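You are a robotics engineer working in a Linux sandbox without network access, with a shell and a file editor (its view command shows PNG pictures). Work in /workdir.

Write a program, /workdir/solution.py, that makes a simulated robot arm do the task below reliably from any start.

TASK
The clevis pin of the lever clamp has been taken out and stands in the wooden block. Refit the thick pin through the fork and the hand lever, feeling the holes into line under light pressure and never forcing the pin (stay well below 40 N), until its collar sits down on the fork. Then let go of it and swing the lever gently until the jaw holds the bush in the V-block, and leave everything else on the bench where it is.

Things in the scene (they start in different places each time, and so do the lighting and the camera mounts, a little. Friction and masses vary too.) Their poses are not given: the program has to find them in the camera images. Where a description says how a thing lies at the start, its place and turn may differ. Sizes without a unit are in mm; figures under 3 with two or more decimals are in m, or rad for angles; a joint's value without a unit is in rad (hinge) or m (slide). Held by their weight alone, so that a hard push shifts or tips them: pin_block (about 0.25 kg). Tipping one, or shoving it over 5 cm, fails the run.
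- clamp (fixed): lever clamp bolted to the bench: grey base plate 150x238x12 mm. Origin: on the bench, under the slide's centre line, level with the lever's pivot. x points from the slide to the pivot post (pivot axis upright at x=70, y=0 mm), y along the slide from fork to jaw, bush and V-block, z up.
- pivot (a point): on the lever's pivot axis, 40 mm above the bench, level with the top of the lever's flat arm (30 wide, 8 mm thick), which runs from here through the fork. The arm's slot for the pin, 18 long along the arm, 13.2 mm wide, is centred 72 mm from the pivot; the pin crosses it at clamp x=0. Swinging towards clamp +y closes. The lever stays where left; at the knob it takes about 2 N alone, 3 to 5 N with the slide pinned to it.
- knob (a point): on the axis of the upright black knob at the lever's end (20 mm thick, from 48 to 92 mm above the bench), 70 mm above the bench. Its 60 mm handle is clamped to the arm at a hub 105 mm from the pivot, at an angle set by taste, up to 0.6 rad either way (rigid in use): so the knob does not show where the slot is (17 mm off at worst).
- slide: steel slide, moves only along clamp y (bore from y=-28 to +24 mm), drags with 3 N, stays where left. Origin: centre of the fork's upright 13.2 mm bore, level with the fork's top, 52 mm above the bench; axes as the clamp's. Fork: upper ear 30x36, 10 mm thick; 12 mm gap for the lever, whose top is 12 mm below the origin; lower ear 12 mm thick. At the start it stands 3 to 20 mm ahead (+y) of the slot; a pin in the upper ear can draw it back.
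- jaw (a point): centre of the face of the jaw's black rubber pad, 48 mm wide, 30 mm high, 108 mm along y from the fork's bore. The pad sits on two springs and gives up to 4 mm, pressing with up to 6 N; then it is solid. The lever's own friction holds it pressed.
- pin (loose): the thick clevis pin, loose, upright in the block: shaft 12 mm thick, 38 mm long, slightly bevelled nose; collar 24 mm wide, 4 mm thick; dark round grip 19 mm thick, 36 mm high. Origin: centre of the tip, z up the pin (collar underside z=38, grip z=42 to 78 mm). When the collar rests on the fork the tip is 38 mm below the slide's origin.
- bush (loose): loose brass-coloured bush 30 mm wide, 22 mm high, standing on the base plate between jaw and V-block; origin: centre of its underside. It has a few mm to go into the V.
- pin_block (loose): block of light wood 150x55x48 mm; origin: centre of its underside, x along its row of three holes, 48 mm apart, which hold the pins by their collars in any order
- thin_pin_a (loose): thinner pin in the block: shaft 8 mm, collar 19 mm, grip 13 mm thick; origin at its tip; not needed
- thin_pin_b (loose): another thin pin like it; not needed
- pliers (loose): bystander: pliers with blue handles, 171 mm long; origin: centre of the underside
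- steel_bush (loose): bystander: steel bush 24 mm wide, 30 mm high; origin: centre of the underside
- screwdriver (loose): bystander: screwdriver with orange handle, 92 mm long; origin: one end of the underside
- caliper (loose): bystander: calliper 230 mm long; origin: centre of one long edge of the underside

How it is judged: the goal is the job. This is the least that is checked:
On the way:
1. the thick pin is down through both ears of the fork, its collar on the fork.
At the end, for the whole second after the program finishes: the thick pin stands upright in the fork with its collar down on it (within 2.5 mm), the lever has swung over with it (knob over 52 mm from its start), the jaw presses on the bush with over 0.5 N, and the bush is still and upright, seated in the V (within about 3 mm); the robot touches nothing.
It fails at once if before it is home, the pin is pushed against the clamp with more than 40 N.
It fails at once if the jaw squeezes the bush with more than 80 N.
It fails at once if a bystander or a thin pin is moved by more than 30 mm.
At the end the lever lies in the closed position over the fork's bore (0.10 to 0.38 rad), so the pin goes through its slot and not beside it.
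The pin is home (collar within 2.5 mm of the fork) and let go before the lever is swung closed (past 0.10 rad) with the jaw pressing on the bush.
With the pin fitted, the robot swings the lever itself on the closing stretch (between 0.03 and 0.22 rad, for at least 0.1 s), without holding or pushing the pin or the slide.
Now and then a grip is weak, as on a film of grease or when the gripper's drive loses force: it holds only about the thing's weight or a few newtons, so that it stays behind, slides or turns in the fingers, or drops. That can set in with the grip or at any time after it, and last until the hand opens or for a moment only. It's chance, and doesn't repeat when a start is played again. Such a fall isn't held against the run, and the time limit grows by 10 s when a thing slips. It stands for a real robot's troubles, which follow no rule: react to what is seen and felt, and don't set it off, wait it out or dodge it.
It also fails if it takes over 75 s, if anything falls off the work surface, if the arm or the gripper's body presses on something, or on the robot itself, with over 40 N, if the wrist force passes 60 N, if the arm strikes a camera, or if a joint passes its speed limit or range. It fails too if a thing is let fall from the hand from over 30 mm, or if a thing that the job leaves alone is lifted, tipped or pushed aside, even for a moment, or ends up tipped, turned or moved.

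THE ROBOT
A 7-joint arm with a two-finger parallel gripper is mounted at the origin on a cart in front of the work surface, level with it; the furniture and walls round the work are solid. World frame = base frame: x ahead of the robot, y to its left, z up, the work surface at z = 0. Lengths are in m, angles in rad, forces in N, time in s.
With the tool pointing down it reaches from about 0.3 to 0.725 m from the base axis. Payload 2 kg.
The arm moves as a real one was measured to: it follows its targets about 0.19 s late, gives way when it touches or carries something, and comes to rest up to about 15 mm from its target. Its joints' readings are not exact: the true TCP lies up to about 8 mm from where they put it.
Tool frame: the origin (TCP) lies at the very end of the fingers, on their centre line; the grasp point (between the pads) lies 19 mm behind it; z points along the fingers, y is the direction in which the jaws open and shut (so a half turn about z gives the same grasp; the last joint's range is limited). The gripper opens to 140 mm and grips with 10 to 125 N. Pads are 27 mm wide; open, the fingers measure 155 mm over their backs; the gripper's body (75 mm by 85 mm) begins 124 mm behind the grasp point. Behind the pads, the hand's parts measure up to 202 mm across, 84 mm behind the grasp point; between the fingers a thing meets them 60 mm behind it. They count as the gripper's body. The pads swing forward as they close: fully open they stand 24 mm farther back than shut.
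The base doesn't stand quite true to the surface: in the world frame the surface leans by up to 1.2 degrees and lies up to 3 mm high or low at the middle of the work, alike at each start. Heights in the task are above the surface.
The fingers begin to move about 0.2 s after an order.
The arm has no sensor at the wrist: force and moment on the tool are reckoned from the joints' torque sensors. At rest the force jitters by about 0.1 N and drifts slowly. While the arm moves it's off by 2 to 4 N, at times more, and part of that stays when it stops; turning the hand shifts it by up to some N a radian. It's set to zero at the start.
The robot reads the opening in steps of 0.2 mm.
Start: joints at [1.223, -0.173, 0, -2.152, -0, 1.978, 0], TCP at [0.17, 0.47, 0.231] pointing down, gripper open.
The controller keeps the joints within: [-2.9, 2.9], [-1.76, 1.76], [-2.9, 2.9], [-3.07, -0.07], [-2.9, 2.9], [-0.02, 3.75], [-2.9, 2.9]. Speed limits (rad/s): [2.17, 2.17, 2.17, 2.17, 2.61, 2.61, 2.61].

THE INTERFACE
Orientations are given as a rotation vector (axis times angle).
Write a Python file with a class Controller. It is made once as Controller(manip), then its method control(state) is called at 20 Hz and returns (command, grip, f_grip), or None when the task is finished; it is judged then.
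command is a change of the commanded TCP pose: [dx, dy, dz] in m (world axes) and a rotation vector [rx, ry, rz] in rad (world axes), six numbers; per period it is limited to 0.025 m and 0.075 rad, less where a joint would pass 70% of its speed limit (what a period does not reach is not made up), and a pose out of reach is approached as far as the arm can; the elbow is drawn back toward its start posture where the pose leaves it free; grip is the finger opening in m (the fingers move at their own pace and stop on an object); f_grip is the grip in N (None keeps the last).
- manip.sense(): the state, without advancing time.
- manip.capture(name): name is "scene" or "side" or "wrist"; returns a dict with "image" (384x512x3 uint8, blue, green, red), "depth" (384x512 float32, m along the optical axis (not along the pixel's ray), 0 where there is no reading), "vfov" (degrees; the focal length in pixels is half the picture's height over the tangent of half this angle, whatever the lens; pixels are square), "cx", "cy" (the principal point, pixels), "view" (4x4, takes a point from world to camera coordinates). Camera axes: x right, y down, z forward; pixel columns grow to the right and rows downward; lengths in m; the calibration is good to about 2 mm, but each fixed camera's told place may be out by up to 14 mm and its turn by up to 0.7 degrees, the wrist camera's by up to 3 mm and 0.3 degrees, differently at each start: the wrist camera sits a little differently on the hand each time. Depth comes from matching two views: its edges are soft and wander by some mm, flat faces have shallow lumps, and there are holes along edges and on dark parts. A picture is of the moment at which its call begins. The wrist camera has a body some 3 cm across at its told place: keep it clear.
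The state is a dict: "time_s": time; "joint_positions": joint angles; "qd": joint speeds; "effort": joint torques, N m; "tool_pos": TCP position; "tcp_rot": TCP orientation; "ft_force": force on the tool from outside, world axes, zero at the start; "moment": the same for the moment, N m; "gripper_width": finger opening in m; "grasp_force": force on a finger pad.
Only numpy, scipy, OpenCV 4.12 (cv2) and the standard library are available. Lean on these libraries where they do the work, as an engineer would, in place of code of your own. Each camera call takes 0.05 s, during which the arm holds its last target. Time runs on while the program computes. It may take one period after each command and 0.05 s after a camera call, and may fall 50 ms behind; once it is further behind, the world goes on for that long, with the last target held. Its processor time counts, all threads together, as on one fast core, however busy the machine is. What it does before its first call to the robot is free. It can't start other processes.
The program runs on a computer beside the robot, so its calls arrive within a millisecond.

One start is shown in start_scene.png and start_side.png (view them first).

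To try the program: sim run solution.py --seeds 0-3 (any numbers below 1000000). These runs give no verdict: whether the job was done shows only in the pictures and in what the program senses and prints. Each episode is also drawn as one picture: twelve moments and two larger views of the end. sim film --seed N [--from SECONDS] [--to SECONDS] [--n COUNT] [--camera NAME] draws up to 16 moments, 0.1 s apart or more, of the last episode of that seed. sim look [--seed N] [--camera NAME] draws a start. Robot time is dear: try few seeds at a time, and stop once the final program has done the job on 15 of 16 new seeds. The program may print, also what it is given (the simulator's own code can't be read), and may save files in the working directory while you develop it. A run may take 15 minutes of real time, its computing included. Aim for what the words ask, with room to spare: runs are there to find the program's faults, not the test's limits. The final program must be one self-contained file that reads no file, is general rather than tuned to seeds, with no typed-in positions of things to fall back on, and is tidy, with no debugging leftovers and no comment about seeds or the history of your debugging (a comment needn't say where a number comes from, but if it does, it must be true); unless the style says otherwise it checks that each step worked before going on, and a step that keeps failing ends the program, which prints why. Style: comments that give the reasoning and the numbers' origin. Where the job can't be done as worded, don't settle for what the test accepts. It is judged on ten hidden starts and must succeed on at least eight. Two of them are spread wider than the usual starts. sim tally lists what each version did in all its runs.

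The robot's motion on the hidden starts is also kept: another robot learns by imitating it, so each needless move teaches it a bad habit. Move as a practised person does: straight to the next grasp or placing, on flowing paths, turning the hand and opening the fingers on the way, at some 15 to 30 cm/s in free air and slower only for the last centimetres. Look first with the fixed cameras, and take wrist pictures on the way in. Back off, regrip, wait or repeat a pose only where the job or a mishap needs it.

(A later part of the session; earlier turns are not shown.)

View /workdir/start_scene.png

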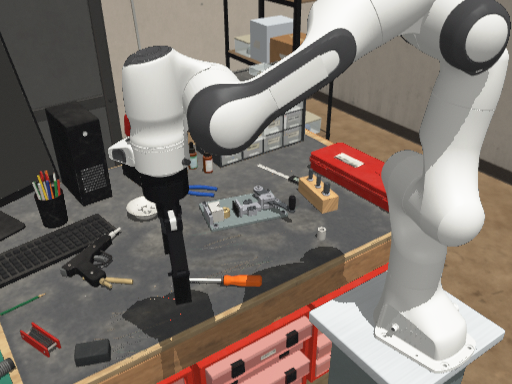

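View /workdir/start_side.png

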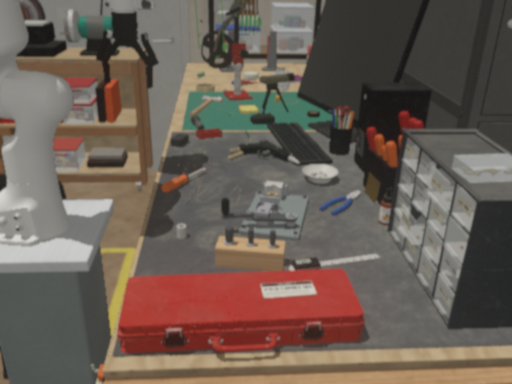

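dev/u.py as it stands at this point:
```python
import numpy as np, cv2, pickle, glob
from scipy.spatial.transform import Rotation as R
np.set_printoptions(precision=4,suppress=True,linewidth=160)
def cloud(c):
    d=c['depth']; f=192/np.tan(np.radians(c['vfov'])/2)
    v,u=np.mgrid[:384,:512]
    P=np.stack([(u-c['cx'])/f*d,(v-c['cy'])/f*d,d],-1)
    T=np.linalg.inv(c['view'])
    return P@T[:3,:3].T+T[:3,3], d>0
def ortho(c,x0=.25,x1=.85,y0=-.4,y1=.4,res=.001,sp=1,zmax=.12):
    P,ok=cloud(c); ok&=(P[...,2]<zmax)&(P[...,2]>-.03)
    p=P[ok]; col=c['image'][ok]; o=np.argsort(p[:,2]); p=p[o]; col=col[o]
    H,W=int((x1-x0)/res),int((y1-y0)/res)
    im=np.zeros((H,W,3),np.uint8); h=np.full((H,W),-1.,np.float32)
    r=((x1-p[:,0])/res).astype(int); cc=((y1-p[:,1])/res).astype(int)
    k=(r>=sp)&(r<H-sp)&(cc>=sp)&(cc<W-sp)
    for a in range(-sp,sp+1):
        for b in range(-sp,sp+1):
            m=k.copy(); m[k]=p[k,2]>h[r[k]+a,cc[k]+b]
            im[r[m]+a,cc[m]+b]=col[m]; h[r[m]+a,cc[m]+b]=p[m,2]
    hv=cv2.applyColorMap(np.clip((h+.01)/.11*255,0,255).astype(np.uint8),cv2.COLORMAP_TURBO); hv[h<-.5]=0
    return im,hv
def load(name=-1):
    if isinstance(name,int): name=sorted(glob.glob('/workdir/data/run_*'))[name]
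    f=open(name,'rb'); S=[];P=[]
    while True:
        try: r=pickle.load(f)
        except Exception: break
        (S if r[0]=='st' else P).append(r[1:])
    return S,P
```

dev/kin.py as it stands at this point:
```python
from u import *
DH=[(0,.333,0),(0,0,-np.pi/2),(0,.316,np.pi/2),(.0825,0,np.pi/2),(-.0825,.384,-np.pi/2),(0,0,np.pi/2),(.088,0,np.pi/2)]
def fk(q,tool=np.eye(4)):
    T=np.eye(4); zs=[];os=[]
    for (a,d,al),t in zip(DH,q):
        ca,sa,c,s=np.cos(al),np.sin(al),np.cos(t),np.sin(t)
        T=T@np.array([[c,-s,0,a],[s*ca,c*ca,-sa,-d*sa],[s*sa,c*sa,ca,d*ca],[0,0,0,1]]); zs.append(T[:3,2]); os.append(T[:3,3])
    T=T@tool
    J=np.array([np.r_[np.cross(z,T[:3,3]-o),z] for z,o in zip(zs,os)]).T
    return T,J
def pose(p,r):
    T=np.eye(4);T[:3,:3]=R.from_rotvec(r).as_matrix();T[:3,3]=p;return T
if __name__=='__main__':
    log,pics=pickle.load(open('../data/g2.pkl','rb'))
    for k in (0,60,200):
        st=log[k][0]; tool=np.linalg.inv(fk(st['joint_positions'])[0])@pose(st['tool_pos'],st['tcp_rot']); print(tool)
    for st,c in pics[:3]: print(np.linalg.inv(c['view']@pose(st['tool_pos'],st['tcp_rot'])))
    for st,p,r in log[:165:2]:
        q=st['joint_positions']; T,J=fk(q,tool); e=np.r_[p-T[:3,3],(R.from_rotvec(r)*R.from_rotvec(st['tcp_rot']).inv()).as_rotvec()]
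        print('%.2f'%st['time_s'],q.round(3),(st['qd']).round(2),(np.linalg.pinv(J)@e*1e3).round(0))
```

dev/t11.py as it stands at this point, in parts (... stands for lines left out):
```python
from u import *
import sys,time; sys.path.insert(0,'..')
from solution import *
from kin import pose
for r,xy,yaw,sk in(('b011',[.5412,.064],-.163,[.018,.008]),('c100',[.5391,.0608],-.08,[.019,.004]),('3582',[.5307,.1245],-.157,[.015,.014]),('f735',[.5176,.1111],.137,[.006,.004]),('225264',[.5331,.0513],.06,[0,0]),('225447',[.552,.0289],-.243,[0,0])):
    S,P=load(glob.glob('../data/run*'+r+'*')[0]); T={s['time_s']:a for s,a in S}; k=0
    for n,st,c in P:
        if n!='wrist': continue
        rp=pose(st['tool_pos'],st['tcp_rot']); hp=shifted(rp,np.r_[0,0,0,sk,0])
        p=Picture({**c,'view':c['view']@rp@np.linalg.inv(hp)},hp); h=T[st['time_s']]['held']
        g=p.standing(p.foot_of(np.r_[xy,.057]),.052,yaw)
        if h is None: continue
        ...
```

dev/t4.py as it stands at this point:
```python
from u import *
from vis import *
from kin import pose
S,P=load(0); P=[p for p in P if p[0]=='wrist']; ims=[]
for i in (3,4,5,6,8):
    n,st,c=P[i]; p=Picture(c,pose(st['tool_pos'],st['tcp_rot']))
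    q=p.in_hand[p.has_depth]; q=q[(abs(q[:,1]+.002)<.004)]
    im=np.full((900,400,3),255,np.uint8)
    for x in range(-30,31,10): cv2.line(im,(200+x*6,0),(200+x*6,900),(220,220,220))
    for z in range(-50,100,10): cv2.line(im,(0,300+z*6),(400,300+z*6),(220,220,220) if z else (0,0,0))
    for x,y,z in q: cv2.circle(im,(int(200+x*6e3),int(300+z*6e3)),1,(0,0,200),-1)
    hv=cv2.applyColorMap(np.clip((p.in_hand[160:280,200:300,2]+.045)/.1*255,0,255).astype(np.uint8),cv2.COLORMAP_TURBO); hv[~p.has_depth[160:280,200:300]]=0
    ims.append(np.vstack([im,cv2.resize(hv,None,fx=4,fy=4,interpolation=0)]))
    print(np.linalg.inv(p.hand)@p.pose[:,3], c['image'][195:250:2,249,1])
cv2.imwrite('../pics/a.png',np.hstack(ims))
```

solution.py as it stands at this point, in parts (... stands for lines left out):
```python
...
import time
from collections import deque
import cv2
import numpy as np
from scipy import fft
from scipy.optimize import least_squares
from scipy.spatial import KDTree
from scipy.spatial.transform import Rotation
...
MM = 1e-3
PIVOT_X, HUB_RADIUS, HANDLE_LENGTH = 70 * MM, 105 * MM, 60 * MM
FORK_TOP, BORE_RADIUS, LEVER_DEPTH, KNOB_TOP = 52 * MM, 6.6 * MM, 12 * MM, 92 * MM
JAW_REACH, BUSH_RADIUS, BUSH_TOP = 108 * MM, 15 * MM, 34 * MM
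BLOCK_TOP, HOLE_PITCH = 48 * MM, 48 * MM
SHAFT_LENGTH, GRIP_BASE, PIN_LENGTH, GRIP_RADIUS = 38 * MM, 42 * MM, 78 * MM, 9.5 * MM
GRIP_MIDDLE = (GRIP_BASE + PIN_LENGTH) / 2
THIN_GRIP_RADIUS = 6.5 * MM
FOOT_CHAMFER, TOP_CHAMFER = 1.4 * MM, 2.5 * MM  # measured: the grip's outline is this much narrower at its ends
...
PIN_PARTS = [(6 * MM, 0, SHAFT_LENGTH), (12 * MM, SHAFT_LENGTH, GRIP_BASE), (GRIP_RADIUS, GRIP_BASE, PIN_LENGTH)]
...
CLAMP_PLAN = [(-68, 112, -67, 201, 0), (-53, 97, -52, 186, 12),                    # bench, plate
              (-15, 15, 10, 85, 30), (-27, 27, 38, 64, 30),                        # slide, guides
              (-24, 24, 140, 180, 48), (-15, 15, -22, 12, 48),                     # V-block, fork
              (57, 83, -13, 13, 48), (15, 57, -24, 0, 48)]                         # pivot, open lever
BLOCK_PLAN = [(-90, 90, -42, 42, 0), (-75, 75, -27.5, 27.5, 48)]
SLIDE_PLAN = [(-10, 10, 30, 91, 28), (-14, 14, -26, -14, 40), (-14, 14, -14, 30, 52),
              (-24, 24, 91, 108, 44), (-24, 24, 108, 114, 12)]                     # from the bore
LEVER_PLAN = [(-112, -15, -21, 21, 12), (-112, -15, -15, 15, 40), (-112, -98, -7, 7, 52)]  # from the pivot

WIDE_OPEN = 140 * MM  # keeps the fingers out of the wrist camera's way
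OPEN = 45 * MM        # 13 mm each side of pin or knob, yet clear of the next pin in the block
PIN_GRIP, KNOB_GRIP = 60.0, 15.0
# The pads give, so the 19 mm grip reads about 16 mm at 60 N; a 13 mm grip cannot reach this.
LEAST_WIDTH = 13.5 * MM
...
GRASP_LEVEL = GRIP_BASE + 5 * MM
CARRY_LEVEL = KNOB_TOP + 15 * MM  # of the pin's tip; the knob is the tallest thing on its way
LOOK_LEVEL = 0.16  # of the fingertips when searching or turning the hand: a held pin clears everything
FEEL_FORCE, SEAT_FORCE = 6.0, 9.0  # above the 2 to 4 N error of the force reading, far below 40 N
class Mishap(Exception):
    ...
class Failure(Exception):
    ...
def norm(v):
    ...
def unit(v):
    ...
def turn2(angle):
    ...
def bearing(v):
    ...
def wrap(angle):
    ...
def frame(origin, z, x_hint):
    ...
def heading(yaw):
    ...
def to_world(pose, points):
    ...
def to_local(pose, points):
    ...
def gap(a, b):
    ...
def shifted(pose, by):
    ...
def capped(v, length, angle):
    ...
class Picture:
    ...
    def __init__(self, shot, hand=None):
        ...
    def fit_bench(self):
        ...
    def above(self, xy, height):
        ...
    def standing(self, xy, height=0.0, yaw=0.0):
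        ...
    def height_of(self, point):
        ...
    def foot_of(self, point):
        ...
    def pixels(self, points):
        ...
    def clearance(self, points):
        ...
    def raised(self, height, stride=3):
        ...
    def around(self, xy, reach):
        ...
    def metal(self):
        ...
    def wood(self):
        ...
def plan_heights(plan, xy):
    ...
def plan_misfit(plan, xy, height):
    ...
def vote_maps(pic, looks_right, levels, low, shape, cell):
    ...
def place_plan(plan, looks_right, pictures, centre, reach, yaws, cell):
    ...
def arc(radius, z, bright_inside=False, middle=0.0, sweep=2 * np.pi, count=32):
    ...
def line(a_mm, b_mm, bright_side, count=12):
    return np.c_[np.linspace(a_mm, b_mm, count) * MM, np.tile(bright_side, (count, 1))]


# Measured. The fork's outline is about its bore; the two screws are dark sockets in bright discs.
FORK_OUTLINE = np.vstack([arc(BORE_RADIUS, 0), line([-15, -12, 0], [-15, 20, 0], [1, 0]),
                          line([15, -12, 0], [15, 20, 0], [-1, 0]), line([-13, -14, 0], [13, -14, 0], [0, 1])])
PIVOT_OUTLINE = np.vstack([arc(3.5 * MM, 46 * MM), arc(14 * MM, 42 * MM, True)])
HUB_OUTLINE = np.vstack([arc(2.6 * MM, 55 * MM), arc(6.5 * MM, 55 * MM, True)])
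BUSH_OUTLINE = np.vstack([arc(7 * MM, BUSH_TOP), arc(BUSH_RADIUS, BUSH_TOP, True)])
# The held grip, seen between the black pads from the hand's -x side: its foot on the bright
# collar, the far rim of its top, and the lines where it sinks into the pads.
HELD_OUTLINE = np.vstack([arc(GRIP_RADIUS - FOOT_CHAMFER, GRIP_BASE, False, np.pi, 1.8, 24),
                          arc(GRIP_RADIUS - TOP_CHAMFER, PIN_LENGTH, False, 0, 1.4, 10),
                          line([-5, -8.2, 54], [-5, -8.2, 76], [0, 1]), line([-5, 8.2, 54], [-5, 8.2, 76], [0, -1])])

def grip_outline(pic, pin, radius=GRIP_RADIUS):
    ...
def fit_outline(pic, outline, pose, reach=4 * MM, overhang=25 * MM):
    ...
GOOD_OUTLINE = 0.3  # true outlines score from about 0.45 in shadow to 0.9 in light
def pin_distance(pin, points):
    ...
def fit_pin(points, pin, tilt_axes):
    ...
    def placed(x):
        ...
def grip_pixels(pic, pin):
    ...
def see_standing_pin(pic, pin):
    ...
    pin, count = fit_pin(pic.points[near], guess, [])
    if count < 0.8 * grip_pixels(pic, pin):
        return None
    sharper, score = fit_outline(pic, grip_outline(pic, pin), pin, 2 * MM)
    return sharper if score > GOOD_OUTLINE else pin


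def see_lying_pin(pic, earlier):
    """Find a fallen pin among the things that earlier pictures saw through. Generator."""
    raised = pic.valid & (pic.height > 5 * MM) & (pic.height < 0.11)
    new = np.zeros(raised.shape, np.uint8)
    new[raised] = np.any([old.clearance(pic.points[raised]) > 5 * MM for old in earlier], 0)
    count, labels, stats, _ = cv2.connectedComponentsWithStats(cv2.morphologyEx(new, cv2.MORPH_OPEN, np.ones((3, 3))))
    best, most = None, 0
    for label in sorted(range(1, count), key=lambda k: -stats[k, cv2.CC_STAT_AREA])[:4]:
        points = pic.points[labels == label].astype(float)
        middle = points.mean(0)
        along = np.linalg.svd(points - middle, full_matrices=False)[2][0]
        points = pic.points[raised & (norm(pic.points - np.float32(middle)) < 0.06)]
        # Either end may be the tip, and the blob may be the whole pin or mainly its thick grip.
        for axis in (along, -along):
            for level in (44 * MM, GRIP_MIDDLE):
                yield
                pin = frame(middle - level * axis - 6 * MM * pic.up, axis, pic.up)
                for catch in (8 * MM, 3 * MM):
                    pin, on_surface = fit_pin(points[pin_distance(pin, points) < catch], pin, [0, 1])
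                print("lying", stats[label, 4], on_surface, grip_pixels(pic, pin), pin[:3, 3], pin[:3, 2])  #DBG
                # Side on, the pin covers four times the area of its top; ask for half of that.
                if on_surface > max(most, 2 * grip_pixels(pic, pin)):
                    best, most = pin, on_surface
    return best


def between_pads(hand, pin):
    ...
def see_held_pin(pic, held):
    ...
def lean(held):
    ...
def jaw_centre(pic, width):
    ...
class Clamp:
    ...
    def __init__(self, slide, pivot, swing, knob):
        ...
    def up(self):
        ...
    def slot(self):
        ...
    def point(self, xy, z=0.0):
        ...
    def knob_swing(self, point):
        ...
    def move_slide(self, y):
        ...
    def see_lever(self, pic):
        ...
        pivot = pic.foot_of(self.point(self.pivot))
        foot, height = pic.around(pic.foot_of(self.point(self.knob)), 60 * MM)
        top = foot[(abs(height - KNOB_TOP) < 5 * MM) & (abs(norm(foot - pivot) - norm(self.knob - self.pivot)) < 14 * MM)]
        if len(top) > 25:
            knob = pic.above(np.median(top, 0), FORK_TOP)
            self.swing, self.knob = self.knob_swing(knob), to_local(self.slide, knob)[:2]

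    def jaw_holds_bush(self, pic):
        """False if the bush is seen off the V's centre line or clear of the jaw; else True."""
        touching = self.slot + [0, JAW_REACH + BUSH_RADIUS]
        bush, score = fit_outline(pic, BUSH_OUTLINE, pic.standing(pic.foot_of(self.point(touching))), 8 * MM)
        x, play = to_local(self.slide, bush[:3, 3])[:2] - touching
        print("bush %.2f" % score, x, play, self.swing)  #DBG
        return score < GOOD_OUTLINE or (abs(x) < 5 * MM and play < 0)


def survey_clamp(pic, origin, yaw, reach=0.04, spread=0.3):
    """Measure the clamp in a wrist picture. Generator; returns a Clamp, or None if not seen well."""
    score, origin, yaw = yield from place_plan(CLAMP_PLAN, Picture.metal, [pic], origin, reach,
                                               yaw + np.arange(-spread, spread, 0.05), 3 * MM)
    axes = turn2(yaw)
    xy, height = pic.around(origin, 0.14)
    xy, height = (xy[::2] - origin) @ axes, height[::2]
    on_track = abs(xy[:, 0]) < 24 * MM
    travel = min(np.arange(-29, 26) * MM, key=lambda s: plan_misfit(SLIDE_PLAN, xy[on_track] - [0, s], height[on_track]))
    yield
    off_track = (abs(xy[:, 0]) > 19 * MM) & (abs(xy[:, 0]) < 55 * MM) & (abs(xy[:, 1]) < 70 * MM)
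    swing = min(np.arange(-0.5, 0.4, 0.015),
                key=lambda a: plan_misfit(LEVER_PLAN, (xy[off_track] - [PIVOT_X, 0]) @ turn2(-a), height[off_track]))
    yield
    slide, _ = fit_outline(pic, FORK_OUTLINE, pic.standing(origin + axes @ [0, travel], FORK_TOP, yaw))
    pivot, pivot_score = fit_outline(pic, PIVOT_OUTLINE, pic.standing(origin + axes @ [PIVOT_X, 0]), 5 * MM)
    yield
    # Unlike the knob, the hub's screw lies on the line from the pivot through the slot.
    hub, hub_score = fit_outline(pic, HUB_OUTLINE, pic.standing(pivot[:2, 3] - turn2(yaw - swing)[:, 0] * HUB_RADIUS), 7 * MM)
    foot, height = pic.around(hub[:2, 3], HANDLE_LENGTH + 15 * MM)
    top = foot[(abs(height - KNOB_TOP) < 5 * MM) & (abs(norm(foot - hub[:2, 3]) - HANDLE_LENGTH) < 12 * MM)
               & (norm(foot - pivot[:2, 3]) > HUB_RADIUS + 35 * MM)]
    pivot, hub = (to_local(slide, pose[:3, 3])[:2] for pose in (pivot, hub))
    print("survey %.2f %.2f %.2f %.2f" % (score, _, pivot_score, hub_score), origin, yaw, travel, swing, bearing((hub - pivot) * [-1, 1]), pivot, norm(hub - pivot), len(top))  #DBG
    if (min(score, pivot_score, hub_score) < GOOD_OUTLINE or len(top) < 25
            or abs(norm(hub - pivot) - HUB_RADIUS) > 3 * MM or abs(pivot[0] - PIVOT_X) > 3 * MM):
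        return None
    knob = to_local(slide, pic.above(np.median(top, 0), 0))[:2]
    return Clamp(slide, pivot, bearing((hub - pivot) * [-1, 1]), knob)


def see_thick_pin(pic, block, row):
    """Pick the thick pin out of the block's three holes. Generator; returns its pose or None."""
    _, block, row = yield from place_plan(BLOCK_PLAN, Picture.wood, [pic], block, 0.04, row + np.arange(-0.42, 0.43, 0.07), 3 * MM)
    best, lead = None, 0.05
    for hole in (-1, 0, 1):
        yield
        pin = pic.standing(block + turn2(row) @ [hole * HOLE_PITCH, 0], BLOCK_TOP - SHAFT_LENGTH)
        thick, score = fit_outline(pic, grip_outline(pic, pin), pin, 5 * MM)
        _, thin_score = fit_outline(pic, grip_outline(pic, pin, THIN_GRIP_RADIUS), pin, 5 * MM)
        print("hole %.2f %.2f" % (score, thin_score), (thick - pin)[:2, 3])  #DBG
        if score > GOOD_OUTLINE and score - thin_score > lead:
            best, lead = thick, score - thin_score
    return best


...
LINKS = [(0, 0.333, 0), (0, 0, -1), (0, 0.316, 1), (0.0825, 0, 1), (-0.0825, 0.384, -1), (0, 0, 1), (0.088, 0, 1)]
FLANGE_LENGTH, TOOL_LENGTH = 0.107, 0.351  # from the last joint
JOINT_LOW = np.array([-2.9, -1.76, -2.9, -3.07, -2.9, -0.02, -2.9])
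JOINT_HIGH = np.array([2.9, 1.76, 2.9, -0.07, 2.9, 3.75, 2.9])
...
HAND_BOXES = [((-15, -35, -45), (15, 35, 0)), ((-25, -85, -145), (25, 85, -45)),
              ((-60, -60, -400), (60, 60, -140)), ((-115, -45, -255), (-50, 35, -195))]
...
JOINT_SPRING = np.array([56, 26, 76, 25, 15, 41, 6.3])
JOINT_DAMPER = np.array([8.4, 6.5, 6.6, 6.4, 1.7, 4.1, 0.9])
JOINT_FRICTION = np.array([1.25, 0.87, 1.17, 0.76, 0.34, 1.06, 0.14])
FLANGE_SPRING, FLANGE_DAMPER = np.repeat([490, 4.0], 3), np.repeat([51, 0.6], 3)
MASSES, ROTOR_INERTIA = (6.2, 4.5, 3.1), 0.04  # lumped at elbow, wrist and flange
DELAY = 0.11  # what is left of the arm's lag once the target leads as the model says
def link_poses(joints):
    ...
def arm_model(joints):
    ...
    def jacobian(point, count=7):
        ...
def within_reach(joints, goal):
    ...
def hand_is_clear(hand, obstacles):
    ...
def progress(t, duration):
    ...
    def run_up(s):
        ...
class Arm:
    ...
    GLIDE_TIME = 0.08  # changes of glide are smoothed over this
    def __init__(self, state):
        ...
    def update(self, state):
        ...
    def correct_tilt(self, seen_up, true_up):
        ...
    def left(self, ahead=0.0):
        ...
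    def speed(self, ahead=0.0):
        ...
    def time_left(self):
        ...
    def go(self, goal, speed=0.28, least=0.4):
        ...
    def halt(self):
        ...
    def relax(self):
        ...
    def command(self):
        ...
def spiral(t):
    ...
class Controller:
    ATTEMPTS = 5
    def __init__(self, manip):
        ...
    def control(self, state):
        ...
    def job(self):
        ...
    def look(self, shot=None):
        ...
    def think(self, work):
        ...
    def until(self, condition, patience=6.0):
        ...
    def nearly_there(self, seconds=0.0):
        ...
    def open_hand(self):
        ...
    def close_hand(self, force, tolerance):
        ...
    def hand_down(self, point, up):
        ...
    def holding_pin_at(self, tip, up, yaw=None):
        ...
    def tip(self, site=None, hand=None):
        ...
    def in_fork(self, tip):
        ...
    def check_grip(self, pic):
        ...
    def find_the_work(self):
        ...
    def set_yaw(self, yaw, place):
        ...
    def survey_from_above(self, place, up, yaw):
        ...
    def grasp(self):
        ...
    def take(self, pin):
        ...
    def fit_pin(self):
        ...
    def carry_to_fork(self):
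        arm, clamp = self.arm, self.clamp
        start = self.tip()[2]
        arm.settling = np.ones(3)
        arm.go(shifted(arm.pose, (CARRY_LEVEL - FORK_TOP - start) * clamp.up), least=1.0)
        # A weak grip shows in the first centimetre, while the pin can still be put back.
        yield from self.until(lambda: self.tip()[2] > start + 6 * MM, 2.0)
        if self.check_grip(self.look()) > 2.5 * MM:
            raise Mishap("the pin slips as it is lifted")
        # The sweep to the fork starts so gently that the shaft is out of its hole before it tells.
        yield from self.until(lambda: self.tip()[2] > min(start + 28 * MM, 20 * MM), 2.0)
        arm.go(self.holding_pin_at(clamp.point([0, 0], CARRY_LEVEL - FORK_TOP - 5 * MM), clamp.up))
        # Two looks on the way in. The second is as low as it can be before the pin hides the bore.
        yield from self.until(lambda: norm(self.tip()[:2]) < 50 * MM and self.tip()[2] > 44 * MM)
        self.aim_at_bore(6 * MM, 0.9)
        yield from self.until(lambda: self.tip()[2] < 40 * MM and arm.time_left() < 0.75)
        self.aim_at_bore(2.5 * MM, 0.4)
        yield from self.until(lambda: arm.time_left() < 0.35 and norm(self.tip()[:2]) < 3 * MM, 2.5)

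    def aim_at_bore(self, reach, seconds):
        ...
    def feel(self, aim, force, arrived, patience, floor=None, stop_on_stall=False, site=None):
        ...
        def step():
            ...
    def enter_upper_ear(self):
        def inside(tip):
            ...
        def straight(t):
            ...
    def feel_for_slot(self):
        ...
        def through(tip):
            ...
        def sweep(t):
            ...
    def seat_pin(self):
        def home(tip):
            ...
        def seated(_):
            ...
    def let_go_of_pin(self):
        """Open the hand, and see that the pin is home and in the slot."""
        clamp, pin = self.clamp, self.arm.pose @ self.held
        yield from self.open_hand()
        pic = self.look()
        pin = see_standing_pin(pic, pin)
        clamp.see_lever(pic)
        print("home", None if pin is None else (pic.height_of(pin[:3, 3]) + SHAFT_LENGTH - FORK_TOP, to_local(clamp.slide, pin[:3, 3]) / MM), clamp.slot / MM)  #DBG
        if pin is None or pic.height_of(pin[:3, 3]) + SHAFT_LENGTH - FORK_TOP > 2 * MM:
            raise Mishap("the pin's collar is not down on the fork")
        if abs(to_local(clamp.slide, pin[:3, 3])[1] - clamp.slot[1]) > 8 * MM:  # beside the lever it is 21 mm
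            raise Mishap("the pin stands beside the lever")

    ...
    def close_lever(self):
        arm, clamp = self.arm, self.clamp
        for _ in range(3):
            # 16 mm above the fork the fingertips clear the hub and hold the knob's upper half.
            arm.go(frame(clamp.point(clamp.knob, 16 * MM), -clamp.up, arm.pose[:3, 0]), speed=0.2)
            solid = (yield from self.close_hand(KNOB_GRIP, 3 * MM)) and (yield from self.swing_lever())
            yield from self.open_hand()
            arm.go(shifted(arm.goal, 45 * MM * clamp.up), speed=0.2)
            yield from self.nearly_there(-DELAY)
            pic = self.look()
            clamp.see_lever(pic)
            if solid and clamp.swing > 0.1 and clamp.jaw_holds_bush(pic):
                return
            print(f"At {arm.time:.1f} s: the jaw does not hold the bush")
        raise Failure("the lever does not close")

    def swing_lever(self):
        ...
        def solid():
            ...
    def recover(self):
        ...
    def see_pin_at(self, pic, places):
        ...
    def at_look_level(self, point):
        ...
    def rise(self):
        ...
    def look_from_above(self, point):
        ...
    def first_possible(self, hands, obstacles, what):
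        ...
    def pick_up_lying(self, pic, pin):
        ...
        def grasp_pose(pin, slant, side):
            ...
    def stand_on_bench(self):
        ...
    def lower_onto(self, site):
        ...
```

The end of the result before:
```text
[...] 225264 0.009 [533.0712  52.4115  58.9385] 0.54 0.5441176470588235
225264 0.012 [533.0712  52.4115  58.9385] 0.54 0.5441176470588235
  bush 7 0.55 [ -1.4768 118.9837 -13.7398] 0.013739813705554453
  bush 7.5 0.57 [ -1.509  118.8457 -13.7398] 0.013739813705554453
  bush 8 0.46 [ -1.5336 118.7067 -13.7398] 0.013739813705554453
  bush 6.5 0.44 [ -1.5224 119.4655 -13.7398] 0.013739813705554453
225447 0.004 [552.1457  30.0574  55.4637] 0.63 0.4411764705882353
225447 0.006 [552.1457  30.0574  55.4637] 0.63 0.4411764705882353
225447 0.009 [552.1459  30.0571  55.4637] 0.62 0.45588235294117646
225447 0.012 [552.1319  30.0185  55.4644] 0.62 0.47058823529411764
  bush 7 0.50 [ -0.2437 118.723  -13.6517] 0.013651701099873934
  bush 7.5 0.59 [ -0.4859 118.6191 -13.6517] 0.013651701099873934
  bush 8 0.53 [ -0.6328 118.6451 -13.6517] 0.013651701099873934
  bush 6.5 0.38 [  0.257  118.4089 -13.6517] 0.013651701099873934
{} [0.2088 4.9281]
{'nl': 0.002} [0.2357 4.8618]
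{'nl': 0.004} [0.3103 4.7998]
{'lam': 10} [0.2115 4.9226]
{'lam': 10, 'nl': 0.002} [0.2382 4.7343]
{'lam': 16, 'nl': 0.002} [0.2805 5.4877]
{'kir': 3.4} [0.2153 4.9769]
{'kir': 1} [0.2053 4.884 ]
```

```bash
cd /workdir; cat > dev/ed.py <<'E'
s=open('/workdir/solution.py').read()
def rep(a,b):
    global s
    assert s.count(a)==1,(s.count(a),a)
    s=s.replace(a,b)
def between(a,b,new):
    global s
    i=s.index(a); j=s.index(b,i) if b else len(s)
    s=s[:i]+new+s[j:]
def save(): open('/workdir/solution.py','w').write(s)
E
cd dev; python3 - <<'E'
from ed import *
between("        # Two looks on the way in.","    def feel(",'''        # Three looks on the way in, each correcting less: the joint readings drift a little as
        # the arm moves, and the pin hides ever more of the fork.
        yield from self.until(lambda: norm(self.tip()[:2]) < 50 * MM and self.tip()[2] > 44 * MM)
        self.see_bore(6 * MM)
        arm.go(self.holding_pin_at(clamp.point([0, 0], 13 * MM), clamp.up), least=0.95)
        yield from self.until(lambda: self.tip()[2] < 40 * MM and arm.time_left() < 0.75)
        self.see_bore(2.5 * MM)
        arm.go(self.holding_pin_at(clamp.point([0, 0], 13 * MM), clamp.up))
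        yield from self.until(lambda: arm.time_left() < 0.25 and norm(self.tip()[:2]) < 3 * MM, 2.5)
        self.see_bore(1.6 * MM)

    def see_bore(self, reach):
        pic, clamp = self.look(), self.clamp
        self.check_grip(pic)
        # Less than 10 mm of the grip left between the pads, or a bad lean, will not bear the fitting.
        if self.held[2, 3] > PIN_LENGTH - 10 * MM or lean(self.held) > 0.25:
            raise Mishap("the pin has slipped too far in the fingers")
        guess = frame(pic.above(pic.foot_of(clamp.slide[:3, 3]), FORK_TOP), pic.up, clamp.slide[:3, 0])
        found, score = fit_outline(pic, FORK_OUTLINE, guess, reach, overhang=9 * MM)
        print("%.2f bore %.2f" % (self.arm.time, score), found[:3, 3] / MM, self.tip() / MM)  #DBG
        clamp.slide = found if score > GOOD_OUTLINE else guess

''')
between("    def jaw_holds_bush","def survey_clamp",'''    def looks_closed(self, pic):
        """False if the pin is seen to be up, or the bush to be clear of the jaw or off the V's centre line."""
        pin = see_standing_pin(pic, frame(self.point(self.slot, -SHAFT_LENGTH), self.up, heading(0)))
        if pin is None:  # hidden by the fingers
            return True
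        touching = pin[:3, 3] + (JAW_REACH + BUSH_RADIUS) * self.slide[:3, 1]
        bush, score = fit_outline(pic, BUSH_OUTLINE, pic.standing(pic.foot_of(touching)), 7 * MM)
        aside, play, _ = (bush[:3, 3] - touching) @ self.slide[:3, :3]
        print("bush %.2f aside %.1f play %.1f swing %.3f collar %.1f" % (score, aside / MM, play / MM, self.swing, collar_gap(pic, pin) / MM))  #DBG
        return collar_gap(pic, pin) < 2 * MM and (score < 0.5 or (abs(aside) < 6 * MM and play < -1 * MM))


''')
rep("def see_lying_pin",'''def collar_gap(pic, pin):
    return pic.height_of(pin[:3, 3]) + SHAFT_LENGTH - FORK_TOP


def see_lying_pin''')
rep("if pin is None or pic.height_of(pin[:3, 3]) + SHAFT_LENGTH - FORK_TOP > 2 * MM:","if pin is None or collar_gap(pic, pin) > 2 * MM:")
rep("clamp.jaw_holds_bush(pic)","clamp.looks_closed(pic)")
rep("arc(7 * MM, BUSH_TOP)","arc(7.5 * MM, BUSH_TOP)")
rep("BUSH_OUTLINE =","""PLATE_OUTLINE = np.vstack([line([-53, 0, 12], [-53, 180, 12], [1, 0], 20), line([97, -45, 12], [97, 180, 12], [-1, 0], 20),
                           line([-45, -52, 12], [90, -52, 12], [0, 1]), line([40, 186, 12], [90, 186, 12], [0, -1], 6)])
BUSH_OUTLINE =""")
rep("""    axes = turn2(yaw)
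    xy, height = pic.around(origin, 0.14)
""","""    fits, y0 = [], yaw  #DBG
    fits = []
    for turn in np.arange(-3, 4) * 0.016:  # the plate's long edges give the yaw more finely
        yield
        middle = origin + (turn2(yaw) - turn2(yaw + turn)) @ [0.02, 0.07]
        fits.append(fit_outline(pic, PLATE_OUTLINE, pic.standing(middle, 0, yaw + turn), 3 * MM))
    plate, plate_score = max(fits, key=lambda fit: fit[1])
    print("plate", np.array([f[1] for f in fits]), plate[:2, 3] - origin)  #DBG
    if plate_score > GOOD_OUTLINE:
        origin, yaw = plate[:2, 3], bearing(plate[:3, 0])
    axes = turn2(yaw)
    xy, height = pic.around(origin, 0.14)
""")
rep("    fits, y0 = [], yaw  #DBG\n","")
save()
E
cat > t13.py <<'E'
from u import *
import sys,time; sys.path.insert(0,'..')
from solution import *
from kin import pose
def run(g):
    try:
        while True: next(g)
    except StopIteration as e: return e.value
np.set_printoptions(precision=3)
for f in sorted(glob.glob('../data/run*')):
    S,P=load(f); fx=[Picture(p[2]) for p in P[:2]]
    _,o,y=run(place_plan(CLAMP_PLAN, Picture.metal, fx, np.array([.51,0]),np.array([.22,.45]), np.arange(-np.pi, np.pi, 0.13), 8 * MM))
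    for n,st,c in P[2:4]:
        t=time.process_time(); cl=run(survey_clamp(Picture(c,pose(st['tool_pos'],st['tcp_rot'])),o,y)); print('   ->',cl and cl.slot*1e3,time.process_time()-t)
E
OMP_NUM_THREADS=1 python3 t13.py
```

```text
plate [0.302 0.445 0.557 0.426 0.339 0.287 0.223] [-0.004  0.002]
survey 1.17 0.85 0.88 0.35 [0.532 0.06 ] 0.043844113784081214 -0.009000000000000001 -0.33499999999999985 -0.3651584620222422 [0.07  0.008] 0.10474788100661504 196
   -> [  0.    -19.204] 0.24177328399999976
plate [0.304 0.375 0.437 0.508 0.373 0.301 0.221] [0.001 0.   ]
survey 1.25 0.82 0.89 0.77 [0.533 0.058] 0.05252973944568215 -0.008 -0.2749999999999998 -0.2744374196153366 [0.07  0.007] 0.10489524832692759 305
   -> [  0.    -12.588] 0.2317173979999998
plate [0.316 0.442 0.509 0.454 0.311 0.286 0.205] [-0.003  0.002]
survey 1.16 0.86 0.86 0.42 [0.531 0.06 ] 0.04480325425701973 -0.009000000000000001 -0.31999999999999984 -0.2763114365072127 [0.07  0.008] 0.10417397232958019 203
   -> [  0.    -12.187] 0.21944871799999977
plate [0.298 0.366 0.423 0.484 0.4   0.292 0.242] [0.001 0.   ]
survey 1.24 0.81 0.91 0.76 [0.533 0.059] 0.052270797868353334 -0.008 -0.2749999999999998 -0.27602856749158333 [0.07  0.007] 0.10495481240218628 322
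   -> [  0.    -12.618] 0.24115234699999988
plate [0.357 0.48  0.633 0.471 0.377 0.31  0.24 ] [-0.001  0.001]
survey 0.95 0.80 0.83 0.75 [0.554 0.035] -0.2587098317510669 -0.006 -0.3049999999999998 -0.28297330174237395 [0.07  0.005] 0.10497762248832819 217
   -> [  0.   -15.68] 0.19082423099999968
plate [0.308 0.395 0.586 0.619 0.39  0.242 0.224] [-0. -0.]
survey 1.00 0.80 0.79 0.73 [0.554 0.033] -0.25091011453729467 -0.006 -0.2899999999999998 -0.27900020750095683 [0.07  0.004] 0.10494185393688543 268
   -> [  0.    -15.993] 0.1946816219999996
plate [0.276 0.306 0.36  0.434 0.55  0.542 0.378] [-0.002 -0.001]
survey 0.74 0.75 0.88 0.48 [0.543 0.065] -0.14901505662162293 -0.004 -0.34999999999999987 -0.308842885771051 [0.07  0.003] 0.10463012825965581 178
   -> [  0.    -19.775] 0.17005197900000057
plate [0.336 0.446 0.713 0.679 0.42  0.295 0.24 ] [-0.    -0.001]
survey 0.63 0.74 0.85 0.77 [0.542 0.064] -0.1490475142821382 -0.004 -0.33499999999999985 -0.3139303939993987 [0.07  0.003] 0.10556321237800725 225
   -> [  0.    -19.996] 0.1835122440000001
plate [0.512 0.692 0.817 0.689 0.488 0.36  0.343] [-0.001 -0.001]
survey 0.83 0.85 0.93 0.67 [0.534 0.13 ] -0.17388093916208422 -0.006 -0.21499999999999975 -0.18778101847482595 [0.07  0.005] 0.10606960846317089 140
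   -> [ 0.    -7.982] 0.22538227099999997
plate [0.342 0.334 0.425 0.561 0.644 0.687 0.7  ] [ 0.003 -0.004]
survey 0.64 0.82 0.00 0.14 [0.533 0.128] -0.15155742190716878 -0.005 0.025000000000000466 0.0014936482332014338 [0.072 0.007] 0.10035553266185754 292
   -> None 0.22559806900000012
plate [0.283 0.413 0.549 0.632 0.558 0.433 0.329] [-0.003  0.001]
survey 1.00 0.87 0.93 0.56 [0.54  0.067] -0.08097107901801687 -0.008 -0.2899999999999998 -0.25487139946615794 [0.07  0.007] 0.10495385287809042 185
   -> [  0.    -11.228] 0.2325604590000001
plate [0.355 0.417 0.559 0.676 0.628 0.515 0.426] [ 0.    -0.003]
survey 0.84 0.82 0.87 0.80 [0.539 0.066] -0.0845715526432792 -0.007 -0.2899999999999998 -0.27107474608114035 [0.07  0.008] 0.10534541526883359 289
   -> [  0.    -11.836] 0.2239486519999998
plate [0.271 0.289 0.363 0.473 0.538 0.515 0.443] [-0.001  0.   ]
survey 0.99 0.82 0.73 0.57 [0.518 0.115] 0.1536211248087982 -0.007 -0.2899999999999998 -0.25942489234694915 [0.07  0.006] 0.10494584238474755 173
   -> [  0.    -12.888] 0.21000817700000063
plate [0.331 0.451 0.61  0.669 0.465 0.335 0.246] [ 0.002 -0.   ]
survey 0.73 0.00 0.59 0.65 [0.518 0.113] 0.16081163731937606 -0.004 -0.24499999999999977 -0.24877937406369052 [0.07  0.001] 0.10545026147238135 209
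   -> [  0.    -16.873] 0.2006616139999995
```

```bash
cd /workdir/dev; python3 - <<'E'
from ed import *
between("def survey_clamp","def see_thick_pin",'''def fit_turned(pic, outline, xy, yaws, reach):
    """fit_outline for the best of several yaws. Generator; returns (pose, score)."""
    fits = []
    for yaw in yaws:
        yield
        fits.append(fit_outline(pic, outline, pic.standing(xy, 0, yaw), reach))
    print("   ", np.array([f[1] for f in fits]))  #DBG
    return max(fits, key=lambda fit: fit[1])


def survey_clamp(pic, origin, yaw, reach=0.04, spread=0.3):
    """Measure the clamp in a wrist picture. Generator; returns a Clamp, or None if not seen well.

    Each part is found roughly by its heights, then exactly by its colour edges.
    """
    score, origin, yaw = yield from place_plan(CLAMP_PLAN, Picture.metal, [pic], origin, reach,
                                               yaw + np.arange(-spread, spread, 0.05), 3 * MM)
    plate, plate_score = yield from fit_turned(pic, PLATE_OUTLINE, origin, yaw + np.arange(-3, 4) * 0.016, 5 * MM)
    origin, yaw = plate[:2, 3], bearing(plate[:3, 0])
    axes = turn2(yaw)
    xy, height = pic.around(origin, 0.14)
    xy, height = (xy[::2] - origin) @ axes, height[::2]

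    on_track = abs(xy[:, 0]) < 24 * MM
    track = xy[on_track], height[on_track]
    travel = min(np.arange(-29, 26) * MM, key=lambda s: plan_misfit(SLIDE_PLAN, track[0] - [0, s], track[1]))
    yield
    slide, slide_score = fit_outline(pic, FORK_OUTLINE, pic.standing(origin + axes @ [0, travel], FORK_TOP, yaw))
    pivot, pivot_score = fit_outline(pic, PIVOT_OUTLINE, pic.standing(origin + axes @ [PIVOT_X, 0]))
    yield

    # The arm between fork and pivot, and the hub's screw beyond the fork, lie on the line through
    # the slot; the knob does not.
    spoke = [PIVOT_X, 0] - xy[(abs(height - (FORK_TOP - LEVER_DEPTH)) < 2.5 * MM) & (abs(xy[:, 0] - 37 * MM) < 12 * MM)
                              & (abs(xy[:, 1]) < 40 * MM)]
    if len(spoke) < 30:
        return None
    rough = bearing(spoke.mean(0))
    lever, lever_score = yield from fit_turned(pic, LEVER_OUTLINE, pivot[:2, 3], yaw + rough + np.arange(-6, 7) * 0.012, 1 * MM)
    hub = to_world(lever, np.array([-HUB_RADIUS, 0, 0]))
    foot, height = pic.around(hub[:2], HANDLE_LENGTH + 15 * MM)
    top = foot[(abs(height - KNOB_TOP) < 5 * MM) & (abs(norm(foot - hub[:2]) - HANDLE_LENGTH) < 12 * MM)
               & (norm(foot - pivot[:2, 3]) > HUB_RADIUS + 35 * MM)]
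    pivot, hub = to_local(slide, np.array([pivot[:3, 3], hub]))[:, :2]
    print("survey %.2f %.2f %.2f %.2f %.2f" % (score, plate_score, slide_score, pivot_score, lever_score), origin, "yaw %.3f rough %.3f swing %.3f" % (yaw, -rough, -bearing(pivot - hub)), pivot, len(top))  #DBG
    if (min(score, plate_score, slide_score, pivot_score, lever_score) < GOOD_OUTLINE
            or len(top) < 25 or abs(pivot[0] - PIVOT_X) > 3 * MM):
        return None
    return Clamp(slide, pivot, -bearing(pivot - hub), to_local(slide, pic.above(np.median(top, 0), 0))[:2])


''')
rep("HUB_OUTLINE = np.vstack([arc(2.6 * MM, 55 * MM), arc(6.5 * MM, 55 * MM, True)])","""LEVER_OUTLINE = np.vstack([np.vstack([arc(2.6 * MM, 55 * MM, count=16), arc(6.5 * MM, 55 * MM, True, count=24)]) - [HUB_RADIUS, 0, 0, 0, 0],
                           line([-50, -15, 40], [-18, -15, 40], [0, -1]), line([-48, 15, 40], [-18, 15, 40], [0, 1])])""")
between("LEVER_PLAN =","\nWIDE_OPEN","")
save()
E
OMP_NUM_THREADS=1 python3 t13.py
```

```text
    [0.32  0.445 0.54  0.446 0.338 0.299 0.219]
    [0.409 0.265 0.211 0.202 0.304 0.309 0.334 0.201 0.219 0.281 0.219 0.198 0.191]
survey 1.17 0.54 0.85 0.87 0.41 [0.532 0.06 ] yaw 0.044 rough -0.374 swing -0.292 [0.07  0.008] 196
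   -> [  0.    -13.494] 0.21147817800000013
    [0.266 0.345 0.431 0.505 0.357 0.312 0.238]
    [0.625 0.735 0.655 0.426 0.311 0.276 0.305 0.363 0.267 0.25  0.149 0.184 0.229]
survey 1.25 0.51 0.82 0.89 0.74 [0.533 0.058] yaw 0.053 rough -0.331 swing -0.276 [0.07  0.007] 305
   -> [  0.    -12.737] 0.22954468900000013
    [0.313 0.424 0.498 0.449 0.295 0.268 0.209]
    [0.574 0.343 0.267 0.186 0.185 0.245 0.262 0.18  0.174 0.159 0.136 0.143 0.15 ]
survey 1.16 0.50 0.86 0.87 0.57 [0.531 0.06 ] yaw 0.045 rough -0.367 swing -0.285 [0.07  0.008] 203
   -> [  0.    -12.871] 0.23352259799999997
    [0.279 0.325 0.417 0.484 0.394 0.297 0.228]
    [0.712 0.719 0.655 0.39  0.309 0.264 0.337 0.321 0.228 0.235 0.152 0.197 0.222]
survey 1.24 0.48 0.81 0.91 0.72 [0.533 0.059] yaw 0.052 rough -0.335 swing -0.278 [0.07  0.007] 322
   -> [  0.    -12.789] 0.2511089929999999
    [0.335 0.499 0.633 0.471 0.389 0.295 0.223]
    [0.636 0.44  0.374 0.353 0.323 0.273 0.298 0.191 0.155 0.163 0.148 0.166 0.149]
survey 0.95 0.63 0.80 0.84 0.64 [0.554 0.035] yaw -0.259 rough -0.373 swing -0.293 [0.07  0.005] 217
   -> [  0.    -16.482] 0.2075304130000002
    [0.293 0.396 0.572 0.619 0.387 0.256 0.233]
    [0.73  0.685 0.583 0.369 0.302 0.267 0.233 0.248 0.235 0.229 0.215 0.223 0.182]
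survey 1.00 0.62 0.80 0.79 0.73 [0.554 0.033] yaw -0.251 rough -0.343 swing -0.278 [0.07  0.004] 268
   -> [  0.    -15.941] 0.2153397309999998
    [0.235 0.321 0.357 0.433 0.547 0.574 0.518]
    [0.725 0.627 0.307 0.209 0.206 0.253 0.252 0.257 0.185 0.152 0.179 0.194 0.205]
survey 0.74 0.57 0.75 0.85 0.72 [0.543 0.064] yaw -0.133 rough -0.372 swing -0.295 [0.07  0.001] 178
   -> [  0.    -19.866] 0.2009241300000002
    [0.33  0.47  0.696 0.676 0.439 0.285 0.233]
    [0.758 0.705 0.497 0.336 0.279 0.277 0.288 0.294 0.236 0.206 0.248 0.241 0.182]
survey 0.63 0.70 0.74 0.85 0.76 [0.542 0.064] yaw -0.149 rough -0.385 swing -0.317 [0.07  0.003] 225
   -> [  0.    -20.214] 0.19606270499999967
    [0.52  0.717 0.82  0.688 0.497 0.341 0.29 ]
    [0.674 0.497 0.327 0.314 0.307 0.342 0.369 0.289 0.245 0.269 0.257 0.275 0.318]
survey 0.83 0.82 0.84 0.93 0.67 [0.534 0.13 ] yaw -0.174 rough -0.272 swing -0.192 [0.07  0.005] 140
   -> [ 0.   -8.32] 0.194571818
    [0.299 0.375 0.491 0.601 0.635 0.688 0.744]
    [0.382 0.296 0.24  0.226 0.246 0.307 0.286 0.236 0.215 0.221 0.27  0.345 0.316]
survey 0.64 0.74 0.82 0.00 0.38 [0.533 0.128] yaw -0.152 rough -0.278 swing -0.215 [0.071 0.007] 298
   -> None 0.18963530000000084
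    [0.288 0.397 0.527 0.632 0.565 0.456 0.338]
    [0.875 0.738 0.541 0.391 0.307 0.309 0.259 0.291 0.176 0.134 0.146 0.155 0.122]
survey 1.00 0.63 0.86 0.92 0.88 [0.54  0.067] yaw -0.081 rough -0.332 swing -0.260 [0.07  0.007] 185
   -> [  0.    -11.571] 0.21054212900000024
    [0.352 0.422 0.561 0.674 0.621 0.554 0.48 ]
    [0.72  0.787 0.743 0.412 0.285 0.306 0.363 0.406 0.381 0.296 0.202 0.237 0.306]
survey 0.84 0.67 0.83 0.88 0.79 [0.539 0.066] yaw -0.085 rough -0.333 swing -0.272 [0.07  0.008] 289
   -> [  0.    -11.975] 0.1915794989999995
    [0.246 0.275 0.36  0.473 0.534 0.522 0.442]
    [0.744 0.602 0.392 0.288 0.275 0.298 0.386 0.357 0.231 0.15  0.17  0.2   0.202]
survey 0.99 0.53 0.82 0.73 0.74 [0.518 0.115] yaw 0.154 rough -0.336 swing -0.261 [0.07  0.006] 173
   -> [  0.    -12.975] 0.2398671659999998
    [0.329 0.433 0.593 0.669 0.474 0.313 0.247]
    [0.29  0.3   0.256 0.222 0.222 0.234 0.266 0.282 0.239 0.183 0.203 0.231 0.252]
survey 0.73 0.67 0.00 0.59 0.30 [0.518 0.113] yaw 0.161 rough -0.565 swing -0.497 [0.07  0.001] 207
   -> None 0.20599773299999935
```

```bash
cd /workdir/dev; sed -i 's/np.arange(-6, 7) \* 0.012/np.arange(-10, 7) * 0.012/' ../solution.py; cat > t14.py <<'E'
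from u import *
import sys,time,io,contextlib; sys.path.insert(0,'..')
from solution import *
from kin import pose
def run(g):
    try:
        while True: next(g)
    except StopIteration as e: return e.value
ims=[]
for f in sorted(glob.glob('../data/run*'))[:6]:
    S,P=load(f); fx=[Picture(p[2]) for p in P[:2]]
    _,o,y=run(place_plan(CLAMP_PLAN, Picture.metal, fx, np.array([.51,0]),np.array([.22,.45]), np.arange(-np.pi, np.pi, 0.13), 8 * MM))
    n,st,c=P[2]; p=Picture(c,pose(st['tool_pos'],st['tcp_rot'])); cl=run(survey_clamp(p,o,y))
    L=p.standing(p.foot_of(cl.point(cl.pivot)),0,bearing(cl.slide[:3,0])-cl.swing)
    X,Y=np.meshgrid(np.arange(-125,20,.2),np.arange(-30,30,.2)); uv=p.pixels(to_world(L,np.dstack([X,-Y,X*0+40])*MM))
    im=cv2.remap(p.image,uv,None,cv2.INTER_CUBIC); h=cv2.remap(p.height,uv,None,0); hv=cv2.applyColorMap(np.clip((h-.028)/.024*255,0,255).astype(np.uint8),cv2.COLORMAP_TURBO)
    for I in(im,hv):
        for yy in(-15,0,15): cv2.line(I,(0,150+yy*5),(725,150+yy*5),(255,0,255))
    ims.append(np.hstack([im,hv]))
cv2.imwrite('../pics/a.png',np.vstack(ims))
E
OMP_NUM_THREADS=1 python3 t14.py
```

View /workdir/pics/a.png

```text
    [0.3197 0.4449 0.5396 0.4463 0.3376 0.2986 0.2189]
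    [0.4207 0.6586 0.655  0.6543 0.4089 0.2653 0.2111 0.2023 0.3036 0.3093 0.3335 0.2009 0.2193 0.2815 0.2194 0.1984 0.1911]
survey 1.17 0.54 0.85 0.87 0.66 [0.5316 0.0601] yaw 0.044 rough -0.374 swing -0.274 [0.0696 0.0076] 196
    [0.3128 0.4236 0.4983 0.4489 0.2953 0.2676 0.2086]
    [0.3158 0.5039 0.6753 0.6964 0.5736 0.3433 0.2671 0.1864 0.1853 0.2455 0.2615 0.1799 0.174  0.1588 0.1358 0.1435 0.1497]
survey 1.16 0.50 0.86 0.87 0.70 [0.5313 0.0602] yaw 0.045 rough -0.367 swing -0.278 [0.0695 0.0077] 203
    [0.3354 0.4985 0.6329 0.4715 0.3886 0.2947 0.2233]
    [0.468  0.7177 0.8361 0.813  0.636  0.4399 0.3736 0.3528 0.3233 0.2729 0.2979 0.1907 0.1549 0.1627 0.1485 0.1657 0.1487]
survey 0.95 0.63 0.80 0.84 0.84 [0.5536 0.0346] yaw -0.259 rough -0.373 swing -0.283 [0.0697 0.0047] 217
    [0.2346 0.3211 0.3572 0.4334 0.547  0.5742 0.518 ]
    [0.2264 0.3337 0.5812 0.7105 0.725  0.6266 0.3072 0.2087 0.2064 0.253  0.2516 0.2567 0.1849 0.1524 0.1791 0.1936 0.2047]
survey 0.74 0.57 0.75 0.85 0.72 [0.5433 0.0639] yaw -0.133 rough -0.372 swing -0.295 [0.0699 0.0014] 178
    [0.5196 0.717  0.82   0.6883 0.4968 0.3411 0.2899]
    [0.2564 0.3829 0.6379 0.6972 0.6743 0.4969 0.3272 0.3139 0.3071 0.342  0.3689 0.2892 0.245  0.2692 0.2566 0.2755 0.3178]
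survey 0.83 0.82 0.84 0.93 0.70 [0.5339 0.1298] yaw -0.174 rough -0.272 swing -0.191 [0.0701 0.0053] 140
    [0.2882 0.397  0.5271 0.6319 0.5654 0.456  0.3379]
    [0.309  0.4118 0.6331 0.8438 0.8755 0.7376 0.5406 0.3911 0.3066 0.3094 0.2585 0.2905 0.1765 0.1341 0.1464 0.1551 0.1224]
survey 1.00 0.63 0.86 0.92 0.88 [0.5395 0.0666] yaw -0.081 rough -0.332 swing -0.260 [0.0699 0.007 ] 185
```

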